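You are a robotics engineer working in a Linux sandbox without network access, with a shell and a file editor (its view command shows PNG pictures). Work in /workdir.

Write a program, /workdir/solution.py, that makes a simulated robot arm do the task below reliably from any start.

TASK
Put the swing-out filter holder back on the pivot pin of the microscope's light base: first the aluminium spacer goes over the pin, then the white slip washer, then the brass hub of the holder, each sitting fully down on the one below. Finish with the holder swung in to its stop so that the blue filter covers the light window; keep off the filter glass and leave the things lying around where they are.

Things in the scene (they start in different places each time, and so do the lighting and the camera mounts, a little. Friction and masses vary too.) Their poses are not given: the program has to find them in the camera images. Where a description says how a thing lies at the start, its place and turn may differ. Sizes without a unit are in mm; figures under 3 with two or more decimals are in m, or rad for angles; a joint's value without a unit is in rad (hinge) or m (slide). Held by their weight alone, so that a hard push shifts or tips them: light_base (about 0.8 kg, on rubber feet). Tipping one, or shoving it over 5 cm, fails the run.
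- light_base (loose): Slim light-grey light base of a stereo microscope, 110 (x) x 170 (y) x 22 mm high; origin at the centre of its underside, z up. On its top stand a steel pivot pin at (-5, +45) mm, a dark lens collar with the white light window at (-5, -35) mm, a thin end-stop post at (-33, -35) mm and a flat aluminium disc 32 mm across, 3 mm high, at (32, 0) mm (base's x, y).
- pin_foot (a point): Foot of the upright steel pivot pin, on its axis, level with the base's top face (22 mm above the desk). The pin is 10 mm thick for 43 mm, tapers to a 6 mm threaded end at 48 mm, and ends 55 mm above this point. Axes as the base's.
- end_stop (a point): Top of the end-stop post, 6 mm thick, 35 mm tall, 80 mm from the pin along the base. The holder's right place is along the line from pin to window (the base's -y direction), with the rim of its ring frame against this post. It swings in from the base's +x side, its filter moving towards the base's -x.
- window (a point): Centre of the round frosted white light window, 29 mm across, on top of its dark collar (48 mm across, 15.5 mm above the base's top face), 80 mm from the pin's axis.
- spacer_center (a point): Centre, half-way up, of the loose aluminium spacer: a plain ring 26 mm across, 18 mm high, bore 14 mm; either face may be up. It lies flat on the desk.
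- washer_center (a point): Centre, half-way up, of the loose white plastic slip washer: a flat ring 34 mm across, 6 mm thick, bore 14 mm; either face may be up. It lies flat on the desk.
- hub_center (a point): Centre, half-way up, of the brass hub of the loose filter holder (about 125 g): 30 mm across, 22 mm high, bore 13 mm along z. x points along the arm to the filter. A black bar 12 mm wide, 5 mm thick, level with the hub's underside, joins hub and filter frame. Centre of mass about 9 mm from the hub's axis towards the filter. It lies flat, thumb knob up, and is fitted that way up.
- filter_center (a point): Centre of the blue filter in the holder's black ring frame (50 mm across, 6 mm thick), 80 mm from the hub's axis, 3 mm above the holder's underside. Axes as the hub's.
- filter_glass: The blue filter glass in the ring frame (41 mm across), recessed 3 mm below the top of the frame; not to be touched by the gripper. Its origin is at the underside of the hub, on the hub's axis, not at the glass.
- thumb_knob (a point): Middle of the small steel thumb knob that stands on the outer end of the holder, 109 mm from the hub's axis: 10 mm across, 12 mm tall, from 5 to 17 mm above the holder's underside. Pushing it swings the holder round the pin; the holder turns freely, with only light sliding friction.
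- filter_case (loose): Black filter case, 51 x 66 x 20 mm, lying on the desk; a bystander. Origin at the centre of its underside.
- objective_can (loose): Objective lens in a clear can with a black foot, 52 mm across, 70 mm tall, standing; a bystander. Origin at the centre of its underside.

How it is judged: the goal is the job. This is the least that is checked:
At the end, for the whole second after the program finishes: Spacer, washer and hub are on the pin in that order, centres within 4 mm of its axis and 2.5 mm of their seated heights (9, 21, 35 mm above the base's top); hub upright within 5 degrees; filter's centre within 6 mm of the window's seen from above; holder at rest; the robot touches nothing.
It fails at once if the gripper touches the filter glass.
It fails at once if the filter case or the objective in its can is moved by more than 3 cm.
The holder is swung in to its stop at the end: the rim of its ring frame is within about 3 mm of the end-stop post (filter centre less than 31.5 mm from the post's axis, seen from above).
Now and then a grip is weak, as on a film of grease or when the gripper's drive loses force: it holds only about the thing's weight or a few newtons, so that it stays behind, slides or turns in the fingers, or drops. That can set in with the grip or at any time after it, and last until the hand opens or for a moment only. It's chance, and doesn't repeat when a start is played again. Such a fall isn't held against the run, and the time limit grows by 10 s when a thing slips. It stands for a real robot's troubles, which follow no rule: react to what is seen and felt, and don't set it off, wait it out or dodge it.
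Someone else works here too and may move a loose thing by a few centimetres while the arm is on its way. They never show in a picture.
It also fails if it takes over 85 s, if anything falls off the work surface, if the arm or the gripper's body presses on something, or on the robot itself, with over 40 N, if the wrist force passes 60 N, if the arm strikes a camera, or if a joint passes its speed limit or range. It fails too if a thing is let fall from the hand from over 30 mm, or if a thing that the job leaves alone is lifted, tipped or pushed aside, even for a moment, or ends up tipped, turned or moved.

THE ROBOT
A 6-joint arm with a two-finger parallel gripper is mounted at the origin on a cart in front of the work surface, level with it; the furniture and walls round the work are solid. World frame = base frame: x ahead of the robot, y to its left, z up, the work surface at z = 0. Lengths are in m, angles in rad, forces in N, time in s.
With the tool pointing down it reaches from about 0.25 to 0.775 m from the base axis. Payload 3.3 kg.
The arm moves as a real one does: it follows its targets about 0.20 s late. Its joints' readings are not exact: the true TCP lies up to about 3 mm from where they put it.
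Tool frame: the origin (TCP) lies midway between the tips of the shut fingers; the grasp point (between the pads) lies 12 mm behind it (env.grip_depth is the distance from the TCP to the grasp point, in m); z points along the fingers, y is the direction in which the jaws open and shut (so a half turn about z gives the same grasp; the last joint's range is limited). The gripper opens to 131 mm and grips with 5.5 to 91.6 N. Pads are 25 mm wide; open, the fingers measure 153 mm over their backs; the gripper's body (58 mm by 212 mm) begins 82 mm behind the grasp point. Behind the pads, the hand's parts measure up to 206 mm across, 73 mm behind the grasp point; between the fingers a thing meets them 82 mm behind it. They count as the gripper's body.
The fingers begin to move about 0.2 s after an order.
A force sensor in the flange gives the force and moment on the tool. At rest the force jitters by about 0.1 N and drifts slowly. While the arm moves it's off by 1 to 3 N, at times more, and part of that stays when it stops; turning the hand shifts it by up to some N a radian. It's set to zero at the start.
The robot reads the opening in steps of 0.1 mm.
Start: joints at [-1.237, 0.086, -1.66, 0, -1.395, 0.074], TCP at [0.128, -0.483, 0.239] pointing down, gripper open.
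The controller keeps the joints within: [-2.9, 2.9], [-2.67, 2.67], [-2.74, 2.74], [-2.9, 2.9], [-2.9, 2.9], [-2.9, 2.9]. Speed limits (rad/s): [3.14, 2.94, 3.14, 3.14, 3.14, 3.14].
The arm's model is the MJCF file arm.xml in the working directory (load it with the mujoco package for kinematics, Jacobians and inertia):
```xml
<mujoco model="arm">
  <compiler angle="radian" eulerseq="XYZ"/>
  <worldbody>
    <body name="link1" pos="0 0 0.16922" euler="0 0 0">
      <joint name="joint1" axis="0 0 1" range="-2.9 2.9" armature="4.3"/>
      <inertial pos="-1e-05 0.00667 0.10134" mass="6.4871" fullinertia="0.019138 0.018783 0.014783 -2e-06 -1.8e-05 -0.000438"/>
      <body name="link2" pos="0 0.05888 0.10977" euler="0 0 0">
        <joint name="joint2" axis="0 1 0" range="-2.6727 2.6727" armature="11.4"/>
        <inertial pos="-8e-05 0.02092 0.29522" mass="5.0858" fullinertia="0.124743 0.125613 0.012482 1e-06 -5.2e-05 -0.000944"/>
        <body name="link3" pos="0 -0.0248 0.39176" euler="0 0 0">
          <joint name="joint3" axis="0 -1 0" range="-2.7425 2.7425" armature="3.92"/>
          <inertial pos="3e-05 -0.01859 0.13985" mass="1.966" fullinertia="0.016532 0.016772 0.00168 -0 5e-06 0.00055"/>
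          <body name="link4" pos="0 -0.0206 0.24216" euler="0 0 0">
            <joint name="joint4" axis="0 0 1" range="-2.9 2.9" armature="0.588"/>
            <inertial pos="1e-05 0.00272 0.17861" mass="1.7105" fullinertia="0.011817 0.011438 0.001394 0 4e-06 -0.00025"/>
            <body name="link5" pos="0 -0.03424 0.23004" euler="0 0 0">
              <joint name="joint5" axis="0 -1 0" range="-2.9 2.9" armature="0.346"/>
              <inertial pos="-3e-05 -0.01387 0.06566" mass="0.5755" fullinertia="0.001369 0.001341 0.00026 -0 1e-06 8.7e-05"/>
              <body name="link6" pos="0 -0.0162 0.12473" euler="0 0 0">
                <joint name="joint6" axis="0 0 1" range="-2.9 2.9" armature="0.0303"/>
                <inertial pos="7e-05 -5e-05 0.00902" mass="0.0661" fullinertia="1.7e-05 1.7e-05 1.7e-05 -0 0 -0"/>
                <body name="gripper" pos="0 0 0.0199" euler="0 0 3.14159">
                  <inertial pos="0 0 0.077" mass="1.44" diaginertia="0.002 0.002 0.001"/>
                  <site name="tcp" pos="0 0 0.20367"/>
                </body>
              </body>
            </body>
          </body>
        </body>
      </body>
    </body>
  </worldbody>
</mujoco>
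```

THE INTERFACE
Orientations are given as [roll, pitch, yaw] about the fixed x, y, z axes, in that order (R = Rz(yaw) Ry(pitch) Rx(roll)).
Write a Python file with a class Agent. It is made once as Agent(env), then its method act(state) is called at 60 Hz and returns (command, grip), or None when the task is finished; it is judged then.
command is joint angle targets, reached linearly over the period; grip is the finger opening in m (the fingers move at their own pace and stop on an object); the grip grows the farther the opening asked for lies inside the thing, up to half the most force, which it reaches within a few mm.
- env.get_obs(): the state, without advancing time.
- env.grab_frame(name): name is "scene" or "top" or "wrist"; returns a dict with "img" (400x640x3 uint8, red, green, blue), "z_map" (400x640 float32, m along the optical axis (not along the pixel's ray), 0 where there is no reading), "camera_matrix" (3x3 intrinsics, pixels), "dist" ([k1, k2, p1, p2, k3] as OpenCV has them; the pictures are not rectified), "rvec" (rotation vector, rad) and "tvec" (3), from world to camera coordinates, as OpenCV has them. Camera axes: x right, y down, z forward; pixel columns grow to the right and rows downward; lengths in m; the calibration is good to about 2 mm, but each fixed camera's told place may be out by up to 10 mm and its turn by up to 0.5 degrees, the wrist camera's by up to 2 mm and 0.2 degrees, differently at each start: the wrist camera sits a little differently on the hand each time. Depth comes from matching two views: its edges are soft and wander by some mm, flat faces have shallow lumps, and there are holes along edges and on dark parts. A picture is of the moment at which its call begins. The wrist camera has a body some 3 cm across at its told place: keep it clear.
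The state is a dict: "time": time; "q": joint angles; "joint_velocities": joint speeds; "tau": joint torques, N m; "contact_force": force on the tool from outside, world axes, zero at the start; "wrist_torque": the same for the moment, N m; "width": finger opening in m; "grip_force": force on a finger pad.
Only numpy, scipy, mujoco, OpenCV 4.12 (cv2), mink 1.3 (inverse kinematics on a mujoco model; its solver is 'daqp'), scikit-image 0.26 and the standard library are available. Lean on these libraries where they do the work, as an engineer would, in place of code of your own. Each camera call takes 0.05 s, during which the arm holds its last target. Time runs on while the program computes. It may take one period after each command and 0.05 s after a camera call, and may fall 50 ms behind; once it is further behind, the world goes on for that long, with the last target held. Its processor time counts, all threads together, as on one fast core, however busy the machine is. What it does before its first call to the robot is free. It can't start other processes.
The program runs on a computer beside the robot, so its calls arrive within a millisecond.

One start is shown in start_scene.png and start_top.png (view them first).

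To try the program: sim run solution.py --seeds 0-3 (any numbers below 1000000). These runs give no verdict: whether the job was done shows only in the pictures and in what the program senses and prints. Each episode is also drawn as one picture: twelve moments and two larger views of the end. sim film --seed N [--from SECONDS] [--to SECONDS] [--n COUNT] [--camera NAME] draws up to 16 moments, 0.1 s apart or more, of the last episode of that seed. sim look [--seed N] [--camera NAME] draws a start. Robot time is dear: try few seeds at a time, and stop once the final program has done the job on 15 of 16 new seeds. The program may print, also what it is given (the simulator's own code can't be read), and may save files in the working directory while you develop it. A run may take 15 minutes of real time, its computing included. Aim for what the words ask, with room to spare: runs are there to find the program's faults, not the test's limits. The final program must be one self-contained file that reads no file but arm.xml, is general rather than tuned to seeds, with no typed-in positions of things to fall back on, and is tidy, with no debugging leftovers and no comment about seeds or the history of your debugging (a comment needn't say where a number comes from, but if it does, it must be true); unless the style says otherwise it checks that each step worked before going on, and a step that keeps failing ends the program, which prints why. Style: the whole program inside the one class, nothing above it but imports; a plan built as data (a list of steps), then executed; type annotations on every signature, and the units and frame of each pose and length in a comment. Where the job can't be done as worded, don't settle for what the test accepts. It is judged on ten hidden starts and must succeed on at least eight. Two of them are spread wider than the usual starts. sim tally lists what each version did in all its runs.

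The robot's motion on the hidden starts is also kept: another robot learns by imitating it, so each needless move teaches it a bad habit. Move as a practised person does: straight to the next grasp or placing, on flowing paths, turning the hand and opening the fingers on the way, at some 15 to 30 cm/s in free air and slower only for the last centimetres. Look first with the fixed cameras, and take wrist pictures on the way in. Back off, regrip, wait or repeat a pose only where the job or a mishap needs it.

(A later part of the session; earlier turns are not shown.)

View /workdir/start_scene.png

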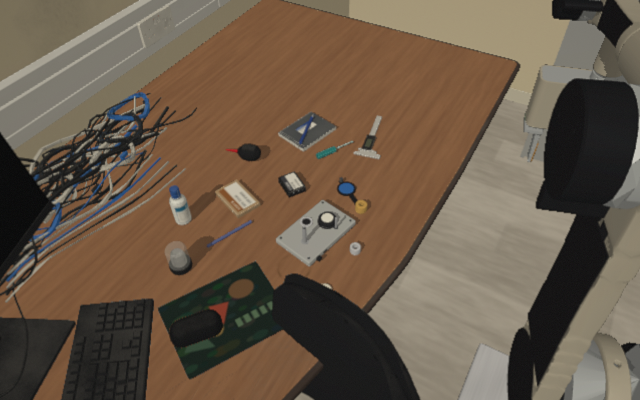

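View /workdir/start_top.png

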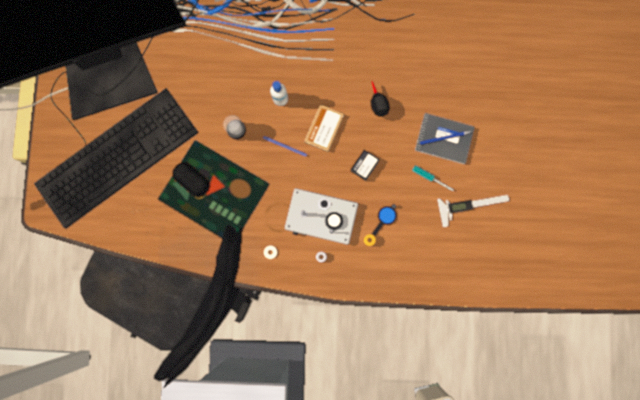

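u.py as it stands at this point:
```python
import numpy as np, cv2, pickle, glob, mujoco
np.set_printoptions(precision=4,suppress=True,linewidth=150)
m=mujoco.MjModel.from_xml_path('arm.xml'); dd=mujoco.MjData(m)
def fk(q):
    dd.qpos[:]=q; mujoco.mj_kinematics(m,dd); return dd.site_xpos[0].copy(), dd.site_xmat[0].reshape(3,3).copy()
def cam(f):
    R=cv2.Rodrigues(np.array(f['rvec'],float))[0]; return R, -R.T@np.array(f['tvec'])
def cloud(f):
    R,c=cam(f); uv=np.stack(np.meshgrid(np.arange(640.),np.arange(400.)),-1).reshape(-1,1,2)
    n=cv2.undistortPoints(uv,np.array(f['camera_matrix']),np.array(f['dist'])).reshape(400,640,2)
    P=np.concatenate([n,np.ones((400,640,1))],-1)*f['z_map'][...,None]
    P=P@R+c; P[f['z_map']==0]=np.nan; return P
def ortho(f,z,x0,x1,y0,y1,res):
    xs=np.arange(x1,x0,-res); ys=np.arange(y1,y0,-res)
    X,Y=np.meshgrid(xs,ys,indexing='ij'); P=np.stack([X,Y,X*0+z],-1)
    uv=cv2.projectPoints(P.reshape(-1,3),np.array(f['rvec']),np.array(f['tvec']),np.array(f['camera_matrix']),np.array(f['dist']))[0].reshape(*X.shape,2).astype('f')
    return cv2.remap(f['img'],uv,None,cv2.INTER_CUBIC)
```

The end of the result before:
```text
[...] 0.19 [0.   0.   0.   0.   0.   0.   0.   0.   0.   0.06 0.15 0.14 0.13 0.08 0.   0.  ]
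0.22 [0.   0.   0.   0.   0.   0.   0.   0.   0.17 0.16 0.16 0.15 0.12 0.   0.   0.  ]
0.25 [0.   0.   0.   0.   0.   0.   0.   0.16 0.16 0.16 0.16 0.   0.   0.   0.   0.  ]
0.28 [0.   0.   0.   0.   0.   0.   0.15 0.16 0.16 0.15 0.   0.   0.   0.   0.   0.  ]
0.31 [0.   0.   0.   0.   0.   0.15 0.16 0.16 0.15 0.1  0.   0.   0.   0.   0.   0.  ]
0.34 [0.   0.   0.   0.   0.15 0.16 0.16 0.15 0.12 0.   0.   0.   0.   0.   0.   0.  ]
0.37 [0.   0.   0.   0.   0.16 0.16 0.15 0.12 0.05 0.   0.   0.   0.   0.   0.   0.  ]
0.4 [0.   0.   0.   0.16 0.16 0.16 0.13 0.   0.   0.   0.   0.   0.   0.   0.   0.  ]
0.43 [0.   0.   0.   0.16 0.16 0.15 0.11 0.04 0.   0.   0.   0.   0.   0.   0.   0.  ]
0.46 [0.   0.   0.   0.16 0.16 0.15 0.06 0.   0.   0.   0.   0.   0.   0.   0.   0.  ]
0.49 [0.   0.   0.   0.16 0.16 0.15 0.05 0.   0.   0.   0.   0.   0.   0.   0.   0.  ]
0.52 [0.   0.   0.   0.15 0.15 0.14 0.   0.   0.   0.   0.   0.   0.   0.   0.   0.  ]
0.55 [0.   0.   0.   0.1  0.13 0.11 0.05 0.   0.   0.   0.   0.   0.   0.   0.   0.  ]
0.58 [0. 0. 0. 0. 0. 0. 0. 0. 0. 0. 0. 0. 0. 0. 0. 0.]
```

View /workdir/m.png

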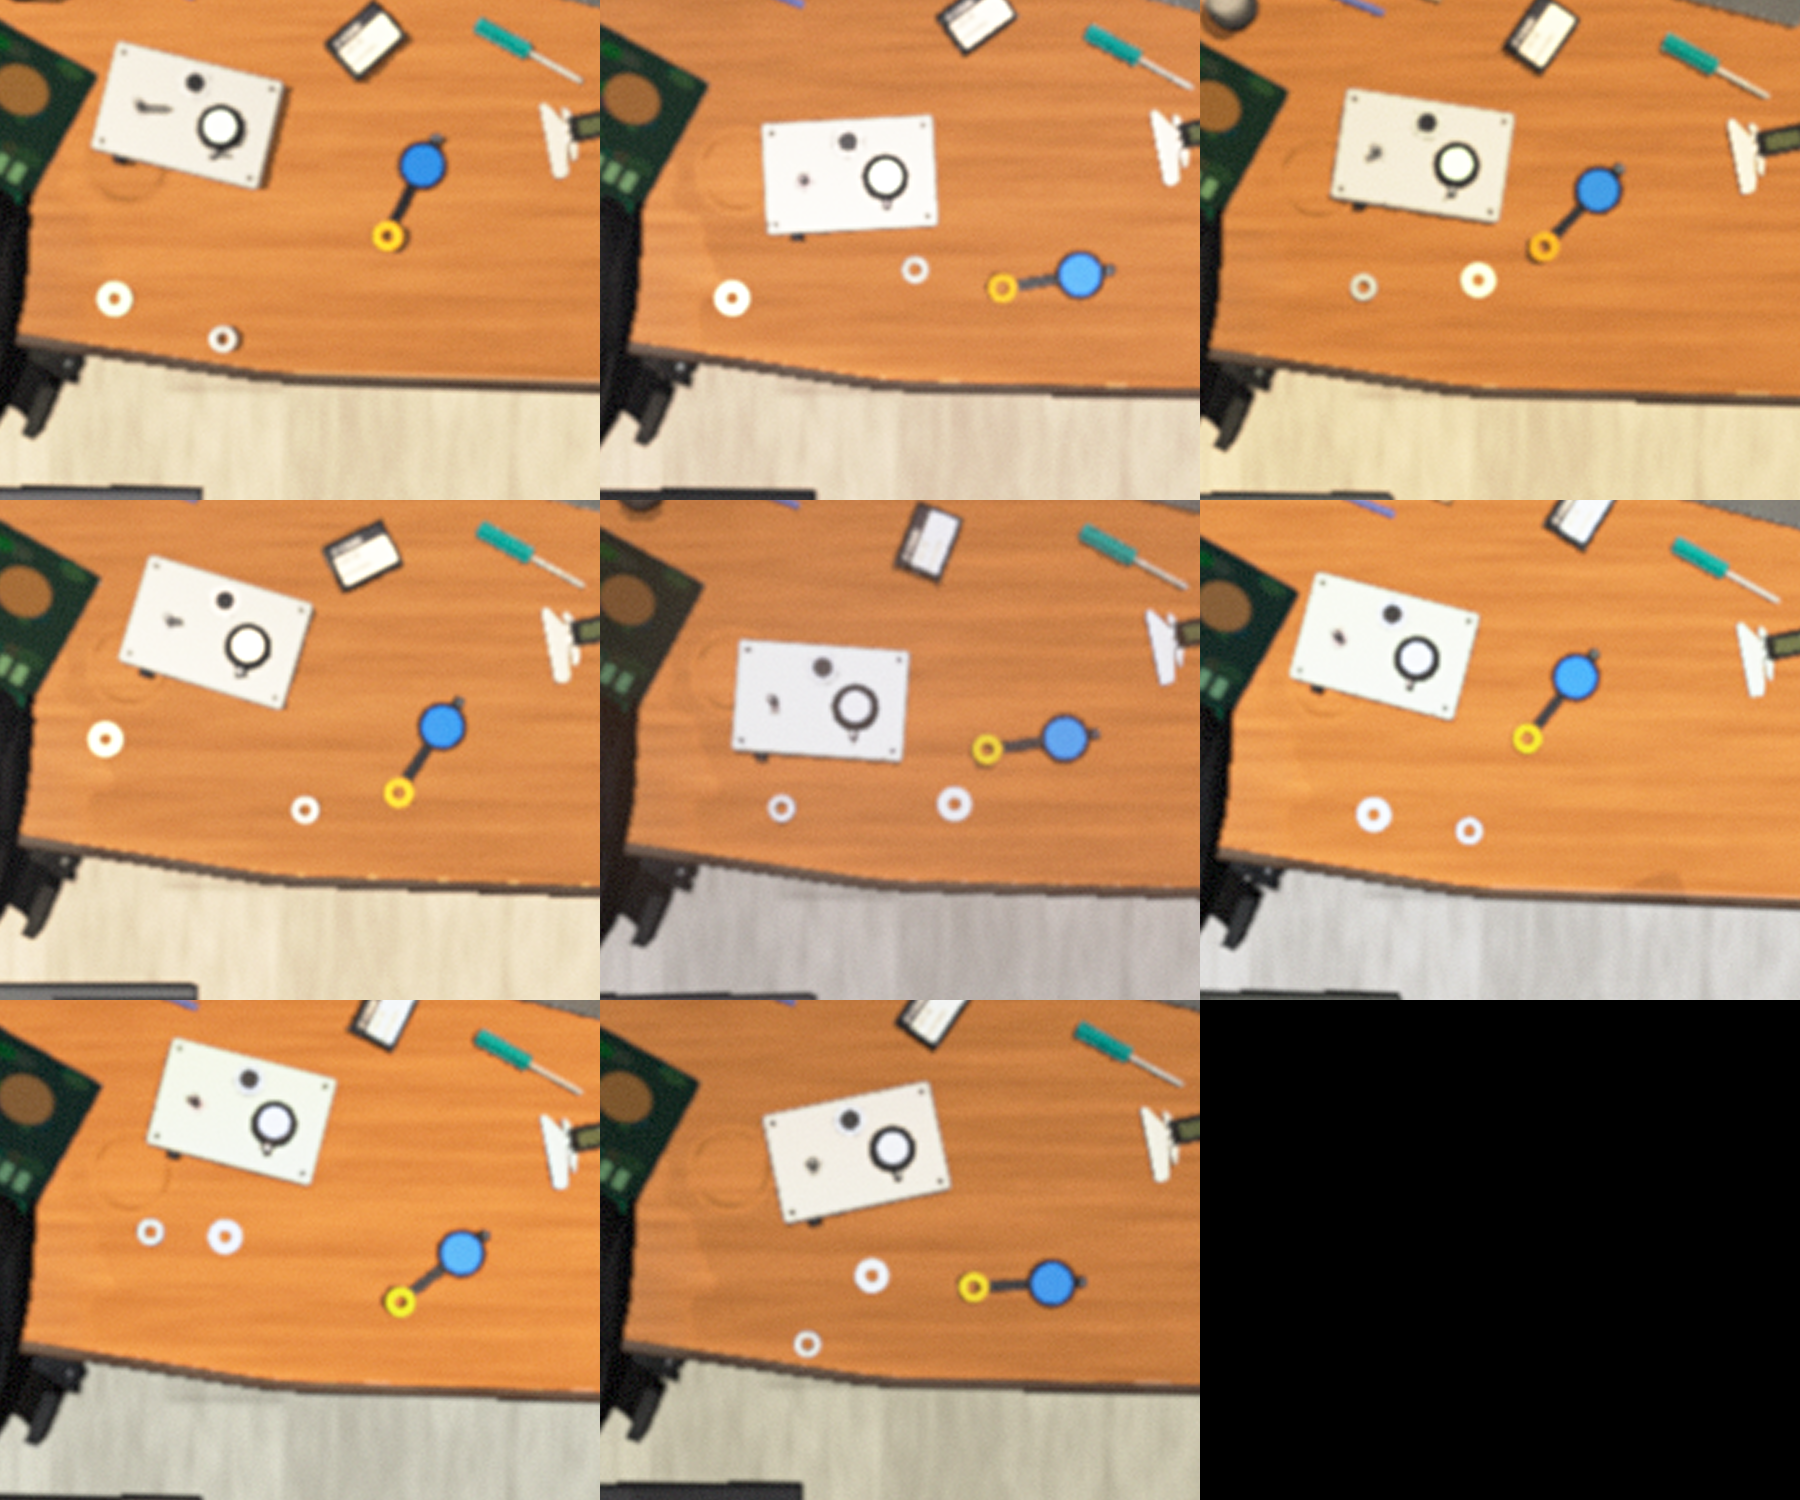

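```bash
cd /workdir; cat > survey.py <<'E'
import numpy as np, pickle, time, mujoco, mink, cv2
from scipy.spatial.transform import Rotation as Rot
class Agent:
    def __init__(s, env):
        s.env=env; s.m=mujoco.MjModel.from_xml_path('arm.xml'); s.c=mink.Configuration(s.m)
        s.t=mink.FrameTask('tcp','site',1.,1.); s.g=s.run(); s.log=[]; s.fr=[]; s.grip=.131
    def ik(s,p):
        R=Rot.from_euler('xyz',[np.pi,0,p[3]]).as_matrix()
        s.t.set_target(mink.SE3.from_rotation_and_translation(mink.SO3.from_matrix(R),p[:3]))
        for _ in range(2): s.c.integrate_inplace(mink.solve_ik(s.c,[s.t],1.,'daqp',1e-8,limits=[]),1.)
        return s.c.q.copy()
    def snap(s,n='wrist'):
        o=s.env.get_obs(); f=s.env.grab_frame(n); f['obs']=o; f['n']=n; s.fr.append(f); return f
    def go(s,p,T,snaps=(),hold=.4,guard=None):
        p=np.array(p); p0=s.p.copy(); n=int(T*60); f0=s.st['contact_force'][2]
        for i in range(1,n+1+int(hold*60)):
            u=min(i/n,1); s.p=p0+(p-p0)*(u if guard else u**3*(10-15*u+6*u*u))
            if i in snaps: s.snap()
            if guard and s.st['contact_force'][2]-f0>guard: return
            yield
    def run(s):
        s.c.update(s.st['q']); T=s.c.get_transform_frame_to_world('tcp','site'); R=T.rotation().as_matrix()
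        s.p=np.r_[T.translation(),np.arctan2(R[1,0],R[0,0])]
        s.snap('top'); Y=-np.pi/2
        yield from s.go([.46,-.22,.18,Y],2,(90,105)); s.snap(); s.snap('top'); s.snap('scene')
        s.grip=.06
        yield from s.go([.57,-.18,.14,Y],1,(30,)); s.snap()
        yield from s.go([.58,-.16,.10,Y],.7); s.snap()
        yield from s.go([.5,-.36,.10,Y],1.3,(40,)); s.snap()
        yield from s.go([.408,-.222,.07,Y],1.3); s.snap()
        yield from s.go([.47,-.28,.05,Y],.8); s.snap()
        yield from s.go([.47,-.28,.01,Y],.6); s.snap()
        s.grip=.04
        yield from s.go([.47,-.28,-.006,Y],2,guard=6); s.snap()
        yield from s.go(s.p,.3)
        yield from s.go([.47,-.28,.05,Y],.6); s.grip=0
        yield from s.go(s.p,.6); s.snap()
        pickle.dump((s.fr,s.log),open('/workdir/data/survey.pkl','wb'))
    def act(s,st):
        s.st=st
        try: next(s.g)
        except StopIteration: return None
        s.log.append((st,s.p.copy(),s.grip))
        return s.ik(s.p),s.grip
E
sim run survey.py --seeds 2; python3 -c "
from u import *
fr,log=pickle.load(open('data/survey.pkl','rb'))
ims=[f['img'] for f in fr[1:]]; print(len(ims))
ims+=[ims[0]*0]*(-len(ims)%3)
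cv2.imwrite('m.png',np.vstack([np.hstack(ims[i:i+3]) for i in range(0,len(ims),3)])[...,::-1])
for st,p,g in log[::8]: print(round(st['time'],2),p[:3],fk(st['q'])[0],st['contact_force'].round(1),st['wrist_torque'].round(3),g,round(st['width'],4),round(st['grip_force'],1))
"
```

View /workdir/m.png

```text
seed 2: ran (16.97 s)
  peaks (forces smoothed over 0.04 s; joint_speed as a share of its limit): {'wrist_N': 21.51, 'joint_speed': 0.34}; upsets: ['spacer was moved 19 mm at 1.6 s']
seed 2 drawn, picture: /workdir/pics/film_9_2.png
1 run
15
0.0 [ 0.1284 -0.483   0.2381] [ 0.1284 -0.483   0.2381] [0. 0. 0.] [-0.     0.001  0.001] 0.131 0.1311 0.0
0.18 [ 0.1297 -0.482   0.2379] [ 0.1284 -0.483   0.2381] [-0.1 -0.2  0.1] [-0.007 -0.001  0.   ] 0.131 0.1311 0.0
0.32 [ 0.136  -0.477   0.2368] [ 0.1286 -0.4829  0.2381] [-0.4 -0.2 -0.3] [-0.024  0.035 -0.   ] 0.131 0.131 0.0
0.45 [ 0.1498 -0.466   0.2343] [ 0.1323 -0.4794  0.2375] [-0.5 -0.6 -0.1] [-0.035  0.052  0.003] 0.131 0.131 0.0
0.58 [ 0.1721 -0.4484  0.2304] [ 0.143  -0.4712  0.2354] [ 0.1 -0.7  0.1] [-0.038  0.053  0.005] 0.131 0.131 0.0
0.72 [ 0.2021 -0.4245  0.2252] [ 0.161  -0.4573  0.2324] [-0.3 -1.3  0.9] [-0.036  0.067  0.017] 0.131 0.131 0.0
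0.85 [ 0.2385 -0.3957  0.2188] [ 0.1867 -0.4374  0.2281] [-1.  -0.7  0.3] [-0.044  0.05  -0.   ] 0.131 0.131 0.0
0.98 [ 0.2787 -0.3638  0.2118] [ 0.2193 -0.4121  0.2226] [-0.9 -0.8  1.5] [-0.016  0.042  0.012] 0.131 0.131 0.0
1.12 [ 0.32   -0.331   0.2045] [ 0.2569 -0.3829  0.2162] [ 0.1 -1.4  0.8] [-0.001  0.024  0.021] 0.131 0.131 0.0
1.25 [ 0.3595 -0.2997  0.1976] [ 0.297  -0.3515  0.2104] [-0.2 -1.2 -0.7] [0.005 0.005 0.012] 0.131 0.131 0.0
1.38 [ 0.3944 -0.272   0.1915] [ 0.3363 -0.3197  0.2045] [ 0.5 -1.  -1.2] [ 0.001 -0.048  0.006] 0.131 0.131 0.0
1.52 [ 0.4227 -0.2496  0.1865] [ 0.3711 -0.289   0.1959] [ 1.3  0.2 -0.8] [ 0.042 -0.009  0.018] 0.131 0.131 0.0
1.7 [ 0.4429 -0.2336  0.183 ] [ 0.4096 -0.2578  0.189 ] [-0.4 -1.  -0.8] [ 0.036 -0.04   0.01 ] 0.131 0.131 0.0
1.83 [ 0.4547 -0.2242  0.1809] [ 0.4289 -0.2419  0.1856] [ 0.8 -1.1 -1.1] [ 0.041 -0.04   0.021] 0.131 0.131 0.0
2.02 [ 0.4594 -0.2205  0.1801] [ 0.4472 -0.2275  0.1824] [-0.7 -0.2 -0.2] [ 0.042 -0.031  0.015] 0.131 0.131 0.0
2.15 [ 0.46 -0.22  0.18] [ 0.4548 -0.2229  0.1811] [-0.6 -1.2 -0.1] [ 0.026 -0.036  0.018] 0.131 0.131 0.0
2.28 [ 0.46 -0.22  0.18] [ 0.4581 -0.221   0.1803] [-0.6 -0.7  0.2] [ 0.018 -0.02   0.009] 0.131 0.131 0.0
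2.42 [ 0.46 -0.22  0.18] [ 0.4591 -0.2204  0.1801] [-0.9 -0.9  0.5] [0.006 0.006 0.017] 0.131 0.131 0.0
2.55 [ 0.46 -0.22  0.18] [ 0.4596 -0.2202  0.1801] [-0.7 -0.9 -0.4] [ 0.005 -0.009  0.015] 0.06 0.131 0.0
2.83 [ 0.4629 -0.2189  0.1789] [ 0.46 -0.22  0.18] [-0.8 -0.9 -0. ] [0.002 0.015 0.013] 0.06 0.131 0.0
2.97 [ 0.4756 -0.2143  0.1743] [ 0.4618 -0.2193  0.1795] [-1.2 -1.4 -0.1] [-0.013  0.044  0.016] 0.06 0.1231 0.0
3.1 [ 0.4981 -0.2061  0.1661] [ 0.4703 -0.2164  0.1769] [-1.  -1.2 -0.1] [-0.017  0.073  0.017] 0.06 0.0942 0.0
3.28 [ 0.5252 -0.1963  0.1563] [ 0.4953 -0.2077  0.1677] [ 0.5 -1.1 -0.8] [ 0.019 -0.048  0.013] 0.06 0.0618 0.0
3.42 [ 0.5496 -0.1874  0.1474] [ 0.5141 -0.2004  0.1601] [-0.8 -1.3 -0. ] [-0.005  0.038  0.016] 0.06 0.0602 0.0
3.55 [ 0.5649 -0.1818  0.1418] [ 0.5365 -0.1924  0.1522] [ 0.3 -0.5  0.3] [ 0.013 -0.028  0.01 ] 0.06 0.06 0.0
3.68 [ 0.5699 -0.18    0.14  ] [ 0.5551 -0.1855  0.1447] [-0.  -2.1  0.1] [ 0.041 -0.073  0.024] 0.06 0.06 0.0
3.82 [ 0.57 -0.18  0.14] [ 0.5649 -0.1816  0.1407] [-0.5 -0.3  0.5] [ 0.028 -0.049  0.013] 0.06 0.06 0.0
3.95 [ 0.57 -0.18  0.14] [ 0.5683 -0.1804  0.1403] [-0.3 -0.7  0.6] [ 0.01  -0.009  0.018] 0.06 0.06 0.0
4.08 [ 0.57 -0.18  0.14] [ 0.5694 -0.1803  0.1407] [ 0.1 -1.4  0.3] [0.012 0.001 0.017] 0.06 0.06 0.0
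4.27 [ 0.5701 -0.1797  0.1394] [ 0.5698 -0.1802  0.1404] [ 0.1 -1.2  0.6] [0.006 0.015 0.012] 0.06 0.06 0.0
4.4 [ 0.5718 -0.1765  0.133 ] [ 0.5702 -0.1799  0.1399] [ 0.4 -1.   0.8] [-0.     0.042  0.015] 0.06 0.06 0.0
4.53 [ 0.575 -0.17   0.12 ] [ 0.5729 -0.1783  0.1374] [-1.5 -1.   1.7] [-0.013  0.045  0.013] 0.06 0.06 0.0
4.67 [ 0.5782 -0.1635  0.107 ] [ 0.5762 -0.1737  0.1285] [ 0.  -1.1  1.3] [-0.008  0.002  0.015] 0.06 0.06 0.0
4.8 [ 0.5799 -0.1603  0.1006] [ 0.5773 -0.1671  0.1145] [ 0.2 -0.5 -0.6] [0.021 0.011 0.016] 0.06 0.06 0.0
4.93 [ 0.58 -0.16  0.1 ] [ 0.5786 -0.1624  0.1047] [-0.8 -0.9 -0.6] [ 0.034 -0.004  0.018] 0.06 0.06 0.0
5.07 [ 0.58 -0.16  0.1 ] [ 0.5796 -0.1606  0.1014] [-0.6 -0.9 -0.6] [ 0.014 -0.007  0.012] 0.06 0.06 0.0
5.2 [ 0.58 -0.16  0.1 ] [ 0.5801 -0.1603  0.1008] [-0.3 -0.8 -0.2] [0.007 0.005 0.025] 0.06 0.06 0.0
5.38 [ 0.58   -0.1601  0.1   ] [ 0.5801 -0.1602  0.1004] [-0.7 -1.1  0. ] [0.002 0.005 0.015] 0.06 0.06 0.0
5.52 [ 0.5782 -0.1645  0.1   ] [ 0.58   -0.1601  0.1002] [-0.8 -0.9  0.7] [0.006 0.006 0.015] 0.06 0.06 0.0
5.65 [ 0.5723 -0.1794  0.1   ] [ 0.5795 -0.1606  0.0998] [-0.2  0.5  0.2] [ 0.102 -0.027  0.015] 0.06 0.06 0.0
5.78 [ 0.5617 -0.2058  0.1   ] [ 0.5752 -0.1703  0.0984] [0.1 0.8 1.1] [ 0.086 -0.021  0.003] 0.06 0.06 0.0
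5.92 [ 0.5476 -0.2409  0.1   ] [ 0.5665 -0.1917  0.0971] [-0.7 -0.7 -0.1] [ 0.058 -0.028  0.009] 0.06 0.06 0.0
6.1 [ 0.5324 -0.2791  0.1   ] [ 0.55   -0.2336  0.0975] [-0.9 -1.5 -0.4] [-0.088  0.003  0.014] 0.06 0.06 0.0
6.23 [ 0.5183 -0.3142  0.1   ] [ 0.5374 -0.2616  0.0976] [ 0.  -0.5 -0.6] [0.056 0.02  0.014] 0.06 0.06 0.0
6.37 [ 0.5077 -0.3406  0.1   ] [ 0.5256 -0.2939  0.0988] [-0.6  0.8 -0.1] [-0.013  0.002  0.005] 0.06 0.06 0.0
6.5 [ 0.5018 -0.3555  0.1   ] [ 0.5146 -0.3237  0.0989] [-0.8 -2.3  0.2] [-0.059  0.023  0.014] 0.06 0.06 0.0
6.63 [ 0.5    -0.3599  0.1   ] [ 0.5057 -0.3443  0.0989] [-1.6 -2.1  0. ] [-0.07   0.055  0.013] 0.06 0.06 0.0
6.77 [ 0.5  -0.36  0.1 ] [ 0.5019 -0.3548  0.0994] [ 1.  -1.1 -0.5] [-0.055  0.025  0.009] 0.06 0.06 0.0
6.9 [ 0.5  -0.36  0.1 ] [ 0.5007 -0.3581  0.0997] [-0.2 -0.7  0.1] [-0.012  0.012  0.003] 0.06 0.06 0.0
7.03 [ 0.5  -0.36  0.1 ] [ 0.5005 -0.359   0.0999] [-0.5 -0.5  0.2] [0.003 0.004 0.008] 0.06 0.06 0.0
7.22 [ 0.4998 -0.3597  0.0999] [ 0.5003 -0.3595  0.1   ] [-0.7 -0.4  0.3] [0.003 0.007 0.007] 0.06 0.06 0.0
7.35 [ 0.4967 -0.3551  0.0989] [ 0.5002 -0.3597  0.1   ] [-0.9 -0.4  0.3] [ 0.007 -0.003  0.013] 0.06 0.06 0.0
7.48 [ 0.4885 -0.3428  0.0963] [ 0.4979 -0.3582  0.0986] [-0.3 -1.1 -0.3] [-0.025 -0.051  0.016] 0.06 0.06 0.0
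7.62 [ 0.4752 -0.3227  0.0919] [ 0.4904 -0.3502  0.0955] [ 0.2 -2.7  0.6] [-0.051 -0.033  0.019] 0.06 0.06 0.0
7.75 [ 0.4584 -0.2976  0.0864] [ 0.4801 -0.3343  0.0928] [ 0.4 -1.7 -0.8] [-0.036 -0.037  0.017] 0.06 0.06 0.0
7.88 [ 0.4409 -0.2714  0.0807] [ 0.4659 -0.3125  0.0885] [-0.9 -2.8  0.2] [-0.018 -0.025  0.025] 0.06 0.06 0.0
8.02 [ 0.4256 -0.2484  0.0757] [ 0.4494 -0.2875  0.0834] [-0.1 -1.3  0.7] [ 0.016 -0.     0.022] 0.06 0.06 0.0
8.15 [ 0.4147 -0.232   0.0722] [ 0.4334 -0.2633  0.0785] [-0.2 -2.   0.2] [0.048 0.011 0.028] 0.06 0.06 0.0
8.28 [ 0.4092 -0.2238  0.0704] [ 0.4203 -0.2438  0.0745] [-1.  -0.9 -0.1] [0.069 0.033 0.019] 0.06 0.06 0.0
8.42 [ 0.408 -0.222  0.07 ] [ 0.4119 -0.2312  0.0718] [ 0.4 -1.2 -0.6] [0.066 0.042 0.023] 0.06 0.06 0.0
8.55 [ 0.408 -0.222  0.07 ] [ 0.4091 -0.2254  0.0706] [-0.5 -1.1 -0.7] [0.041 0.003 0.03 ] 0.06 0.06 0.0
8.68 [ 0.408 -0.222  0.07 ] [ 0.4085 -0.2234  0.0702] [-0.2 -1.4 -0.1] [0.021 0.003 0.024] 0.06 0.06 0.0
8.82 [ 0.408 -0.222  0.07 ] [ 0.4082 -0.2226  0.0699] [ 0.2 -2.  -0.4] [0.016 0.002 0.029] 0.06 0.06 0.0
9.0 [ 0.4095 -0.2234  0.0695] [ 0.4081 -0.2222  0.0699] [ 0.2 -1.5 -0.4] [ 0.015 -0.001  0.027] 0.06 0.06 0.0
9.13 [ 0.4192 -0.2324  0.0664] [ 0.4082 -0.2222  0.0699] [-0.5 -1.5 -0.3] [0.04  0.043 0.028] 0.06 0.06 0.0
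9.27 [ 0.4366 -0.2487  0.0608] [ 0.4144 -0.2261  0.0688] [-0.8 -0.1 -0.4] [0.091 0.064 0.014] 0.06 0.06 0.0
9.4 [ 0.455  -0.266   0.0548] [ 0.429  -0.2388  0.0649] [-0.8 -0.3  0.3] [0.031 0.012 0.019] 0.06 0.06 0.0
9.53 [ 0.467  -0.2772  0.051 ] [ 0.446  -0.2546  0.0589] [-0.6 -1.8 -0.2] [-0.    -0.011  0.026] 0.06 0.06 0.0
9.67 [ 0.47 -0.28  0.05] [ 0.461  -0.2684  0.0536] [ 0.5 -0.9 -0.1] [-0.048 -0.055  0.011] 0.06 0.06 0.0
9.8 [ 0.47 -0.28  0.05] [ 0.4684 -0.276   0.0506] [-0.3 -1.5 -0.5] [-0.027 -0.053  0.017] 0.06 0.06 0.0
9.93 [ 0.47 -0.28  0.05] [ 0.4696 -0.2784  0.0503] [-0.7 -1.4 -1.1] [-0.005 -0.013  0.022] 0.06 0.06 0.0
10.07 [ 0.47 -0.28  0.05] [ 0.47   -0.2794  0.0506] [-0.6 -1.1 -0.3] [ 0.002 -0.006  0.012] 0.06 0.06 0.0
10.25 [ 0.47   -0.28    0.0479] [ 0.4701 -0.2799  0.0503] [-0.4 -1.4 -0.9] [ 0.007 -0.017  0.025] 0.06 0.06 0.0
10.38 [ 0.47   -0.28    0.0361] [ 0.4696 -0.2798  0.0492] [-0.5 -0.7  0.2] [-0.    -0.012  0.017] 0.06 0.06 0.0
10.52 [ 0.47   -0.28    0.0201] [ 0.4716 -0.2809  0.0435] [-0.  -0.7  1.1] [-0.014 -0.026  0.012] 0.06 0.06 0.0
10.65 [ 0.47   -0.28    0.0109] [ 0.4716 -0.2809  0.0297] [ 0.8 -0.3 -0.3] [0.001 0.006 0.005] 0.06 0.06 0.0
10.78 [ 0.47 -0.28  0.01] [ 0.4695 -0.2799  0.0165] [-0.6 -1.1 -0.8] [0.011 0.008 0.015] 0.06 0.06 0.0
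10.92 [ 0.47 -0.28  0.01] [ 0.4695 -0.2799  0.0116] [-0.3 -1.6 -0.2] [0.01  0.    0.022] 0.06 0.06 0.0
11.05 [ 0.47 -0.28  0.01] [ 0.4702 -0.2802  0.011 ] [-0.1 -1.6 -0.1] [ 0.01  -0.001  0.025] 0.06 0.06 0.0
11.23 [ 0.47   -0.28    0.0096] [ 0.4702 -0.2802  0.0106] [-0.5 -1.4  0.1] [0.016 0.004 0.028] 0.04 0.06 0.0
11.37 [ 0.47   -0.28    0.0085] [ 0.4701 -0.2802  0.0101] [-0.3 -1.7  0.4] [0.014 0.006 0.026] 0.04 0.06 0.0
11.5 [ 0.47   -0.28    0.0075] [ 0.47   -0.2801  0.0092] [-0.6 -1.9  0.3] [0.02  0.011 0.025] 0.04 0.0463 0.0
11.63 [ 0.47   -0.28    0.0064] [ 0.47   -0.2801  0.0081] [-0.6 -0.9 -0.2] [0.009 0.002 0.016] 0.04 0.0404 0.0
11.77 [ 0.47   -0.28    0.0053] [ 0.47   -0.2801  0.007 ] [-0.  -1.2  0.5] [0.011 0.008 0.019] 0.04 0.04 0.0
11.9 [ 0.47   -0.28    0.0043] [ 0.47   -0.2801  0.0059] [ 0.  -1.3  0.7] [0.009 0.013 0.013] 0.04 0.04 0.0
12.03 [ 0.47   -0.28    0.0032] [ 0.47   -0.2801  0.0049] [ 0.6 -1.5  0.6] [0.013 0.017 0.021] 0.04 0.04 0.0
12.17 [ 0.47   -0.28    0.0021] [ 0.47   -0.2801  0.0038] [ 0.2 -0.6 -0.3] [0.011 0.007 0.016] 0.04 0.04 0.0
12.3 [ 0.47   -0.28    0.0011] [ 0.47   -0.2801  0.0027] [ 0.2 -1.   0.2] [0.009 0.011 0.017] 0.04 0.04 0.0
12.43 [ 0.47 -0.28  0.  ] [ 0.47   -0.2801  0.0017] [-0.1 -1.5  0.3] [0.016 0.009 0.017] 0.04 0.04 0.0
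12.57 [ 0.47   -0.28   -0.0011] [ 0.47   -0.2801  0.0006] [ 0.2 -1.4 -0.2] [0.005 0.006 0.02 ] 0.04 0.04 0.0
12.7 [ 0.47   -0.28   -0.0021] [ 0.47   -0.2801 -0.0004] [-0.4 -2.   0.7] [0.017 0.006 0.026] 0.04 0.04 0.0
12.83 [ 0.47   -0.28   -0.0032] [ 0.47   -0.2801 -0.0015] [-0.8 -1.2  0.7] [0.017 0.008 0.029] 0.04 0.04 0.0
13.02 [ 0.47   -0.28   -0.0035] [ 0.47   -0.2801 -0.0017] [-2.6  0.7 15.6] [ 0.504  0.803 -0.026] 0.04 0.04 7.5
13.15 [ 0.47   -0.28   -0.0035] [ 0.47   -0.2801 -0.0018] [-2.6  1.4 20.8] [ 0.606  0.907 -0.033] 0.04 0.04 10.1
13.28 [ 0.47   -0.28   -0.0035] [ 0.47   -0.2801 -0.0018] [-3.6  1.7 21.5] [ 0.735  1.136 -0.044] 0.04 0.04 10.5
13.42 [ 0.47   -0.28   -0.0035] [ 0.47   -0.2801 -0.0018] [-3.9  1.8 21.6] [ 0.728  1.128 -0.045] 0.04 0.04 10.5
13.55 [ 0.47   -0.28   -0.0035] [ 0.47   -0.2801 -0.0018] [-3.7  1.7 21.4] [ 0.732  1.128 -0.036] 0.04 0.04 10.5
13.68 [ 0.47   -0.28   -0.0023] [ 0.47   -0.2801 -0.0018] [-3.9  1.9 21.7] [ 0.736  1.13  -0.04 ] 0.04 0.04 10.5
13.82 [ 0.47 -0.28  0.01] [ 0.47   -0.2801 -0.0018] [-3.6  1.7 21.9] [ 0.738  1.134 -0.039] 0.04 0.04 10.5
13.95 [ 0.47   -0.28    0.0315] [ 0.4689 -0.2796  0.0004] [-0.1 -1.1 -1.3] [-0.018 -0.041  0.018] 0.04 0.04 0.0
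14.08 [ 0.47   -0.28    0.0471] [ 0.4663 -0.2782  0.0154] [-0.1 -0.8 -1.1] [0.029 0.039 0.016] 0.04 0.04 0.0
14.22 [ 0.47 -0.28  0.05] [ 0.47   -0.2801  0.0366] [-0.6 -0.5 -0.1] [-0.013 -0.032  0.008] 0.04 0.04 0.0
14.35 [ 0.47 -0.28  0.05] [ 0.4709 -0.2806  0.0469] [-0.4 -1.1  0.3] [-0.001 -0.015  0.015] 0.04 0.04 0.0
14.48 [ 0.47 -0.28  0.05] [ 0.4698 -0.28    0.0484] [-0.3 -1.  -0.1] [0.015 0.008 0.016] 0.04 0.04 0.0
14.62 [ 0.47 -0.28  0.05] [ 0.4695 -0.2799  0.0488] [-0.1 -0.5 -0. ] [0.01  0.002 0.009] 0 0.04 0.0
14.75 [ 0.47 -0.28  0.05] [ 0.4697 -0.28    0.0494] [ 0.4 -1.  -0.5] [-0.001 -0.006  0.012] 0 0.04 0.0
14.88 [ 0.47 -0.28  0.05] [ 0.4699 -0.2801  0.0498] [-0.3 -0.8 -0.7] [ 0.005 -0.004  0.016] 0 0.032 0.0
15.02 [ 0.47 -0.28  0.05] [ 0.4699 -0.2801  0.0499] [-0.4 -0.7 -0.6] [ 0.004 -0.008  0.008] 0 0.0054 0.0
15.15 [ 0.47 -0.28  0.05] [ 0.4699 -0.2801  0.05  ] [-0.5 -0.5 -0.2] [-0.    -0.015  0.012] 0 0.0004 0.0
15.28 [ 0.47 -0.28  0.05] [ 0.4699 -0.2801  0.05  ] [-0.6 -0.5 -0.4] [-0.003 -0.009  0.01 ] 0 0.0004 0.0
15.42 [ 0.47 -0.28  0.05] [ 0.47   -0.2801  0.05  ] [-0.4 -0.6 -0.5] [ 0.006 -0.002  0.007] 0 0.0004 0.0
15.55 [ 0.47 -0.28  0.05] [ 0.4699 -0.2801  0.05  ] [-0.3 -0.5 -0.4] [ 0.006 -0.003  0.008] 0 0.0004 0.0
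```

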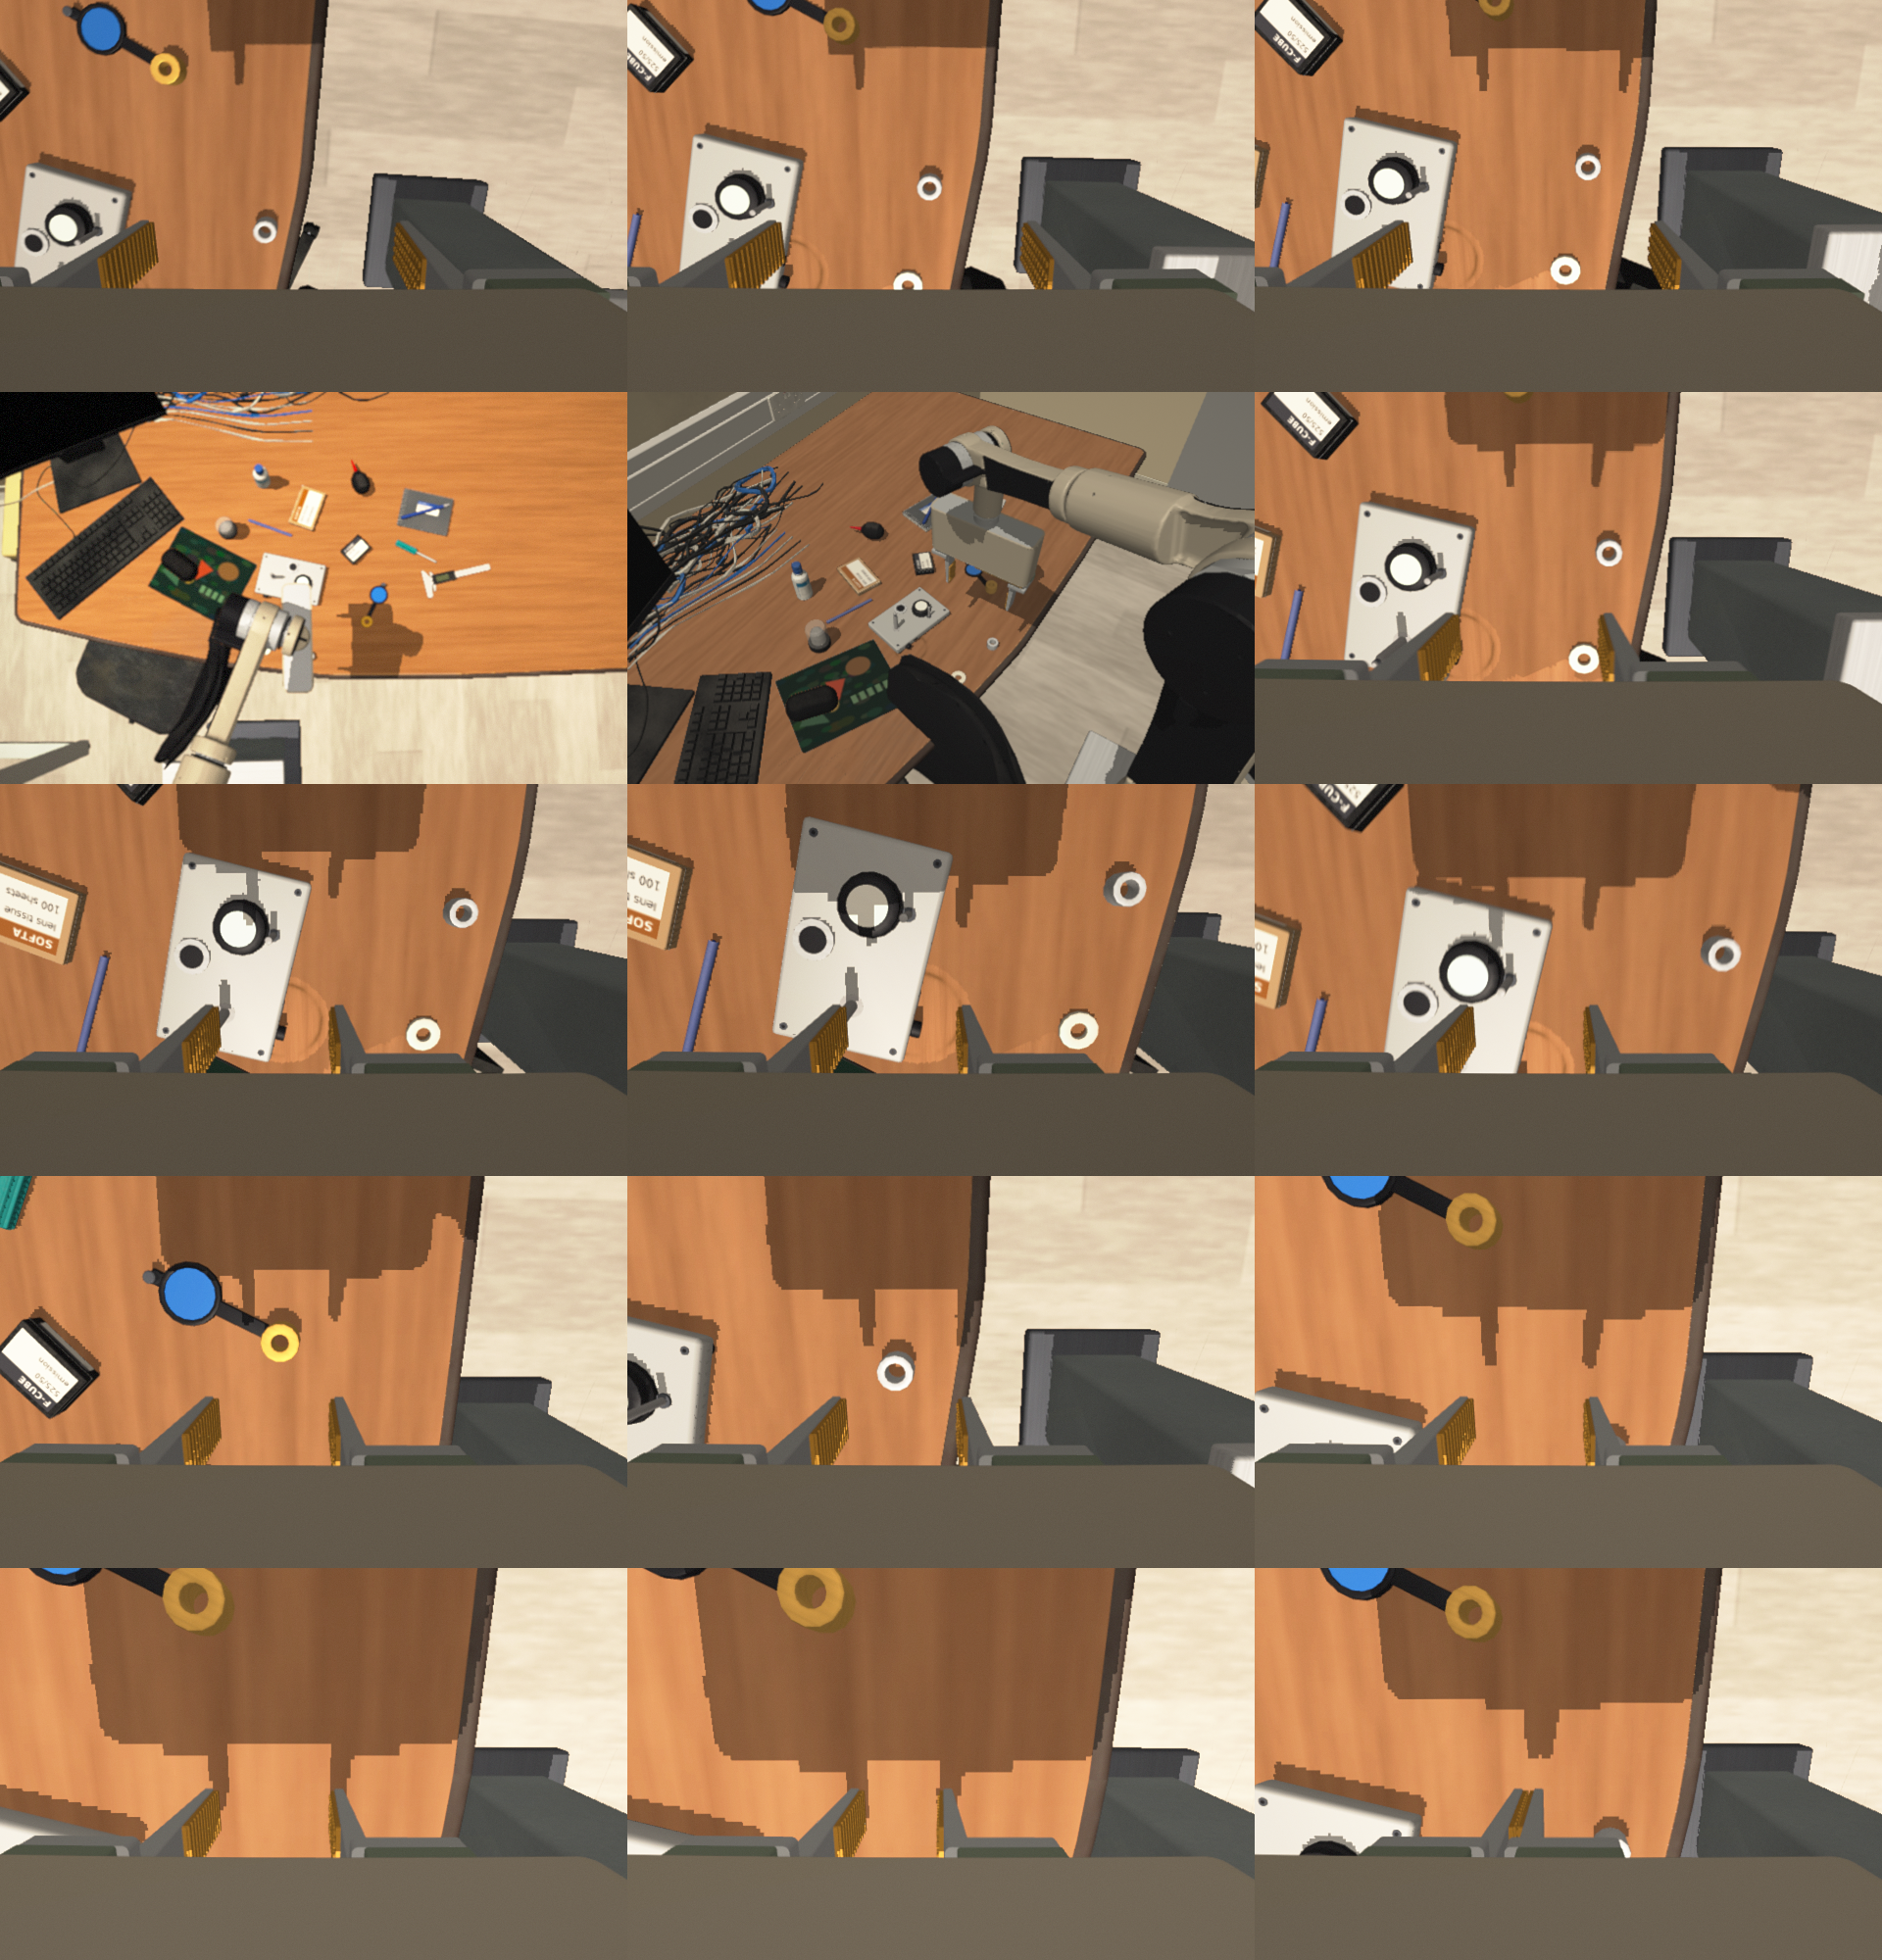

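```bash
cd /workdir; python3 -c "
from u import *
fr,log=pickle.load(open('data/survey.pkl','rb'))
for i,f in enumerate(fr):
    if f['n']!='wrist': continue
    P=cloud(f); k=(abs(P[...,2])<.008); p,Rt=fk(f['obs']['q']); R,c=cam(f)
    Q=P[k]; A=np.c_[Q[:,:2]-p[:2],np.ones(len(Q))]; co=np.linalg.lstsq(A,Q[:,2],rcond=None)[0]
    print(i,p,np.median(Q[:,2]).round(4),co,(A@co-Q[:,2]).std().round(4),Rt.T@(c-p))
a=ortho(fr[7],0.0203,0.56,0.72,-0.3,-0.08,0.00025)
b=ortho(fr[10],0.004,0.48,0.64,-0.52,-0.3,0.00025)
hs=[cv2.applyColorMap(np.clip((np.nan_to_num(cloud(fr[i])[...,2],nan=-1)+.01)/.09*255,0,255).astype('uint8'),cv2.COLORMAP_TURBO)[...,::-1] for i in (8,10)]
top=np.hstack([a[:640,:880],b[:640,:880]])
cv2.imwrite('m.png',np.vstack([top,cv2.resize(np.hstack(hs),(1760,550))])[...,::-1])
"
```

View /workdir/m.png

```text
1 [ 0.3754 -0.2856  0.1951] -0.0039 [-0.0013  0.0032 -0.0034] 0.0016 [ 0.0704  0.0227 -0.1838]
2 [ 0.4289 -0.2419  0.1856] -0.0038 [-0.0028  0.0041 -0.0032] 0.0016 [ 0.0704  0.0226 -0.1838]
3 [ 0.4596 -0.2202  0.1801] -0.0037 [-0.003   0.0055 -0.003 ] 0.0016 [ 0.0704  0.0227 -0.1838]
6 [ 0.4802 -0.213   0.1734] -0.0037 [-0.0031  0.0055 -0.003 ] 0.0017 [ 0.0704  0.0226 -0.1838]
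7 [ 0.5696 -0.1802  0.1406] -0.0034 [-0.0042  0.006  -0.0028] 0.0016 [ 0.0704  0.0226 -0.1838]
8 [ 0.5802 -0.1602  0.1006] -0.003 [-0.0042  0.0062 -0.0025] 0.0017 [ 0.0704  0.0226 -0.1838]
9 [ 0.5595 -0.2098  0.0973] -0.0031 [-0.0037  0.0055 -0.0027] 0.0014 [ 0.0704  0.0226 -0.1838]
10 [ 0.5004 -0.3592  0.1   ] -0.0034 [-0.0021  0.0047 -0.0028] 0.0016 [ 0.0704  0.0226 -0.1838]
11 [ 0.4082 -0.2225  0.0699] -0.0032 [-0.0024  0.0063 -0.0027] 0.0012 [ 0.0704  0.0226 -0.1838]
12 [ 0.4701 -0.2796  0.0506] -0.003 [-0.0026  0.002  -0.0027] 0.0013 [ 0.0704  0.0226 -0.1838]
13 [ 0.4703 -0.2803  0.0108] -0.0028 [-0.0024  0.0024 -0.0025] 0.0012 [ 0.0704  0.0227 -0.1838]
14 [ 0.47   -0.2801 -0.0017] -0.0028 [-0.0027  0.0036 -0.0024] 0.0012 [ 0.0704  0.0226 -0.1838]
15 [ 0.47 -0.28  0.05] -0.003 [-0.0026  0.0019 -0.0027] 0.0014 [ 0.0704  0.0226 -0.1838]
```

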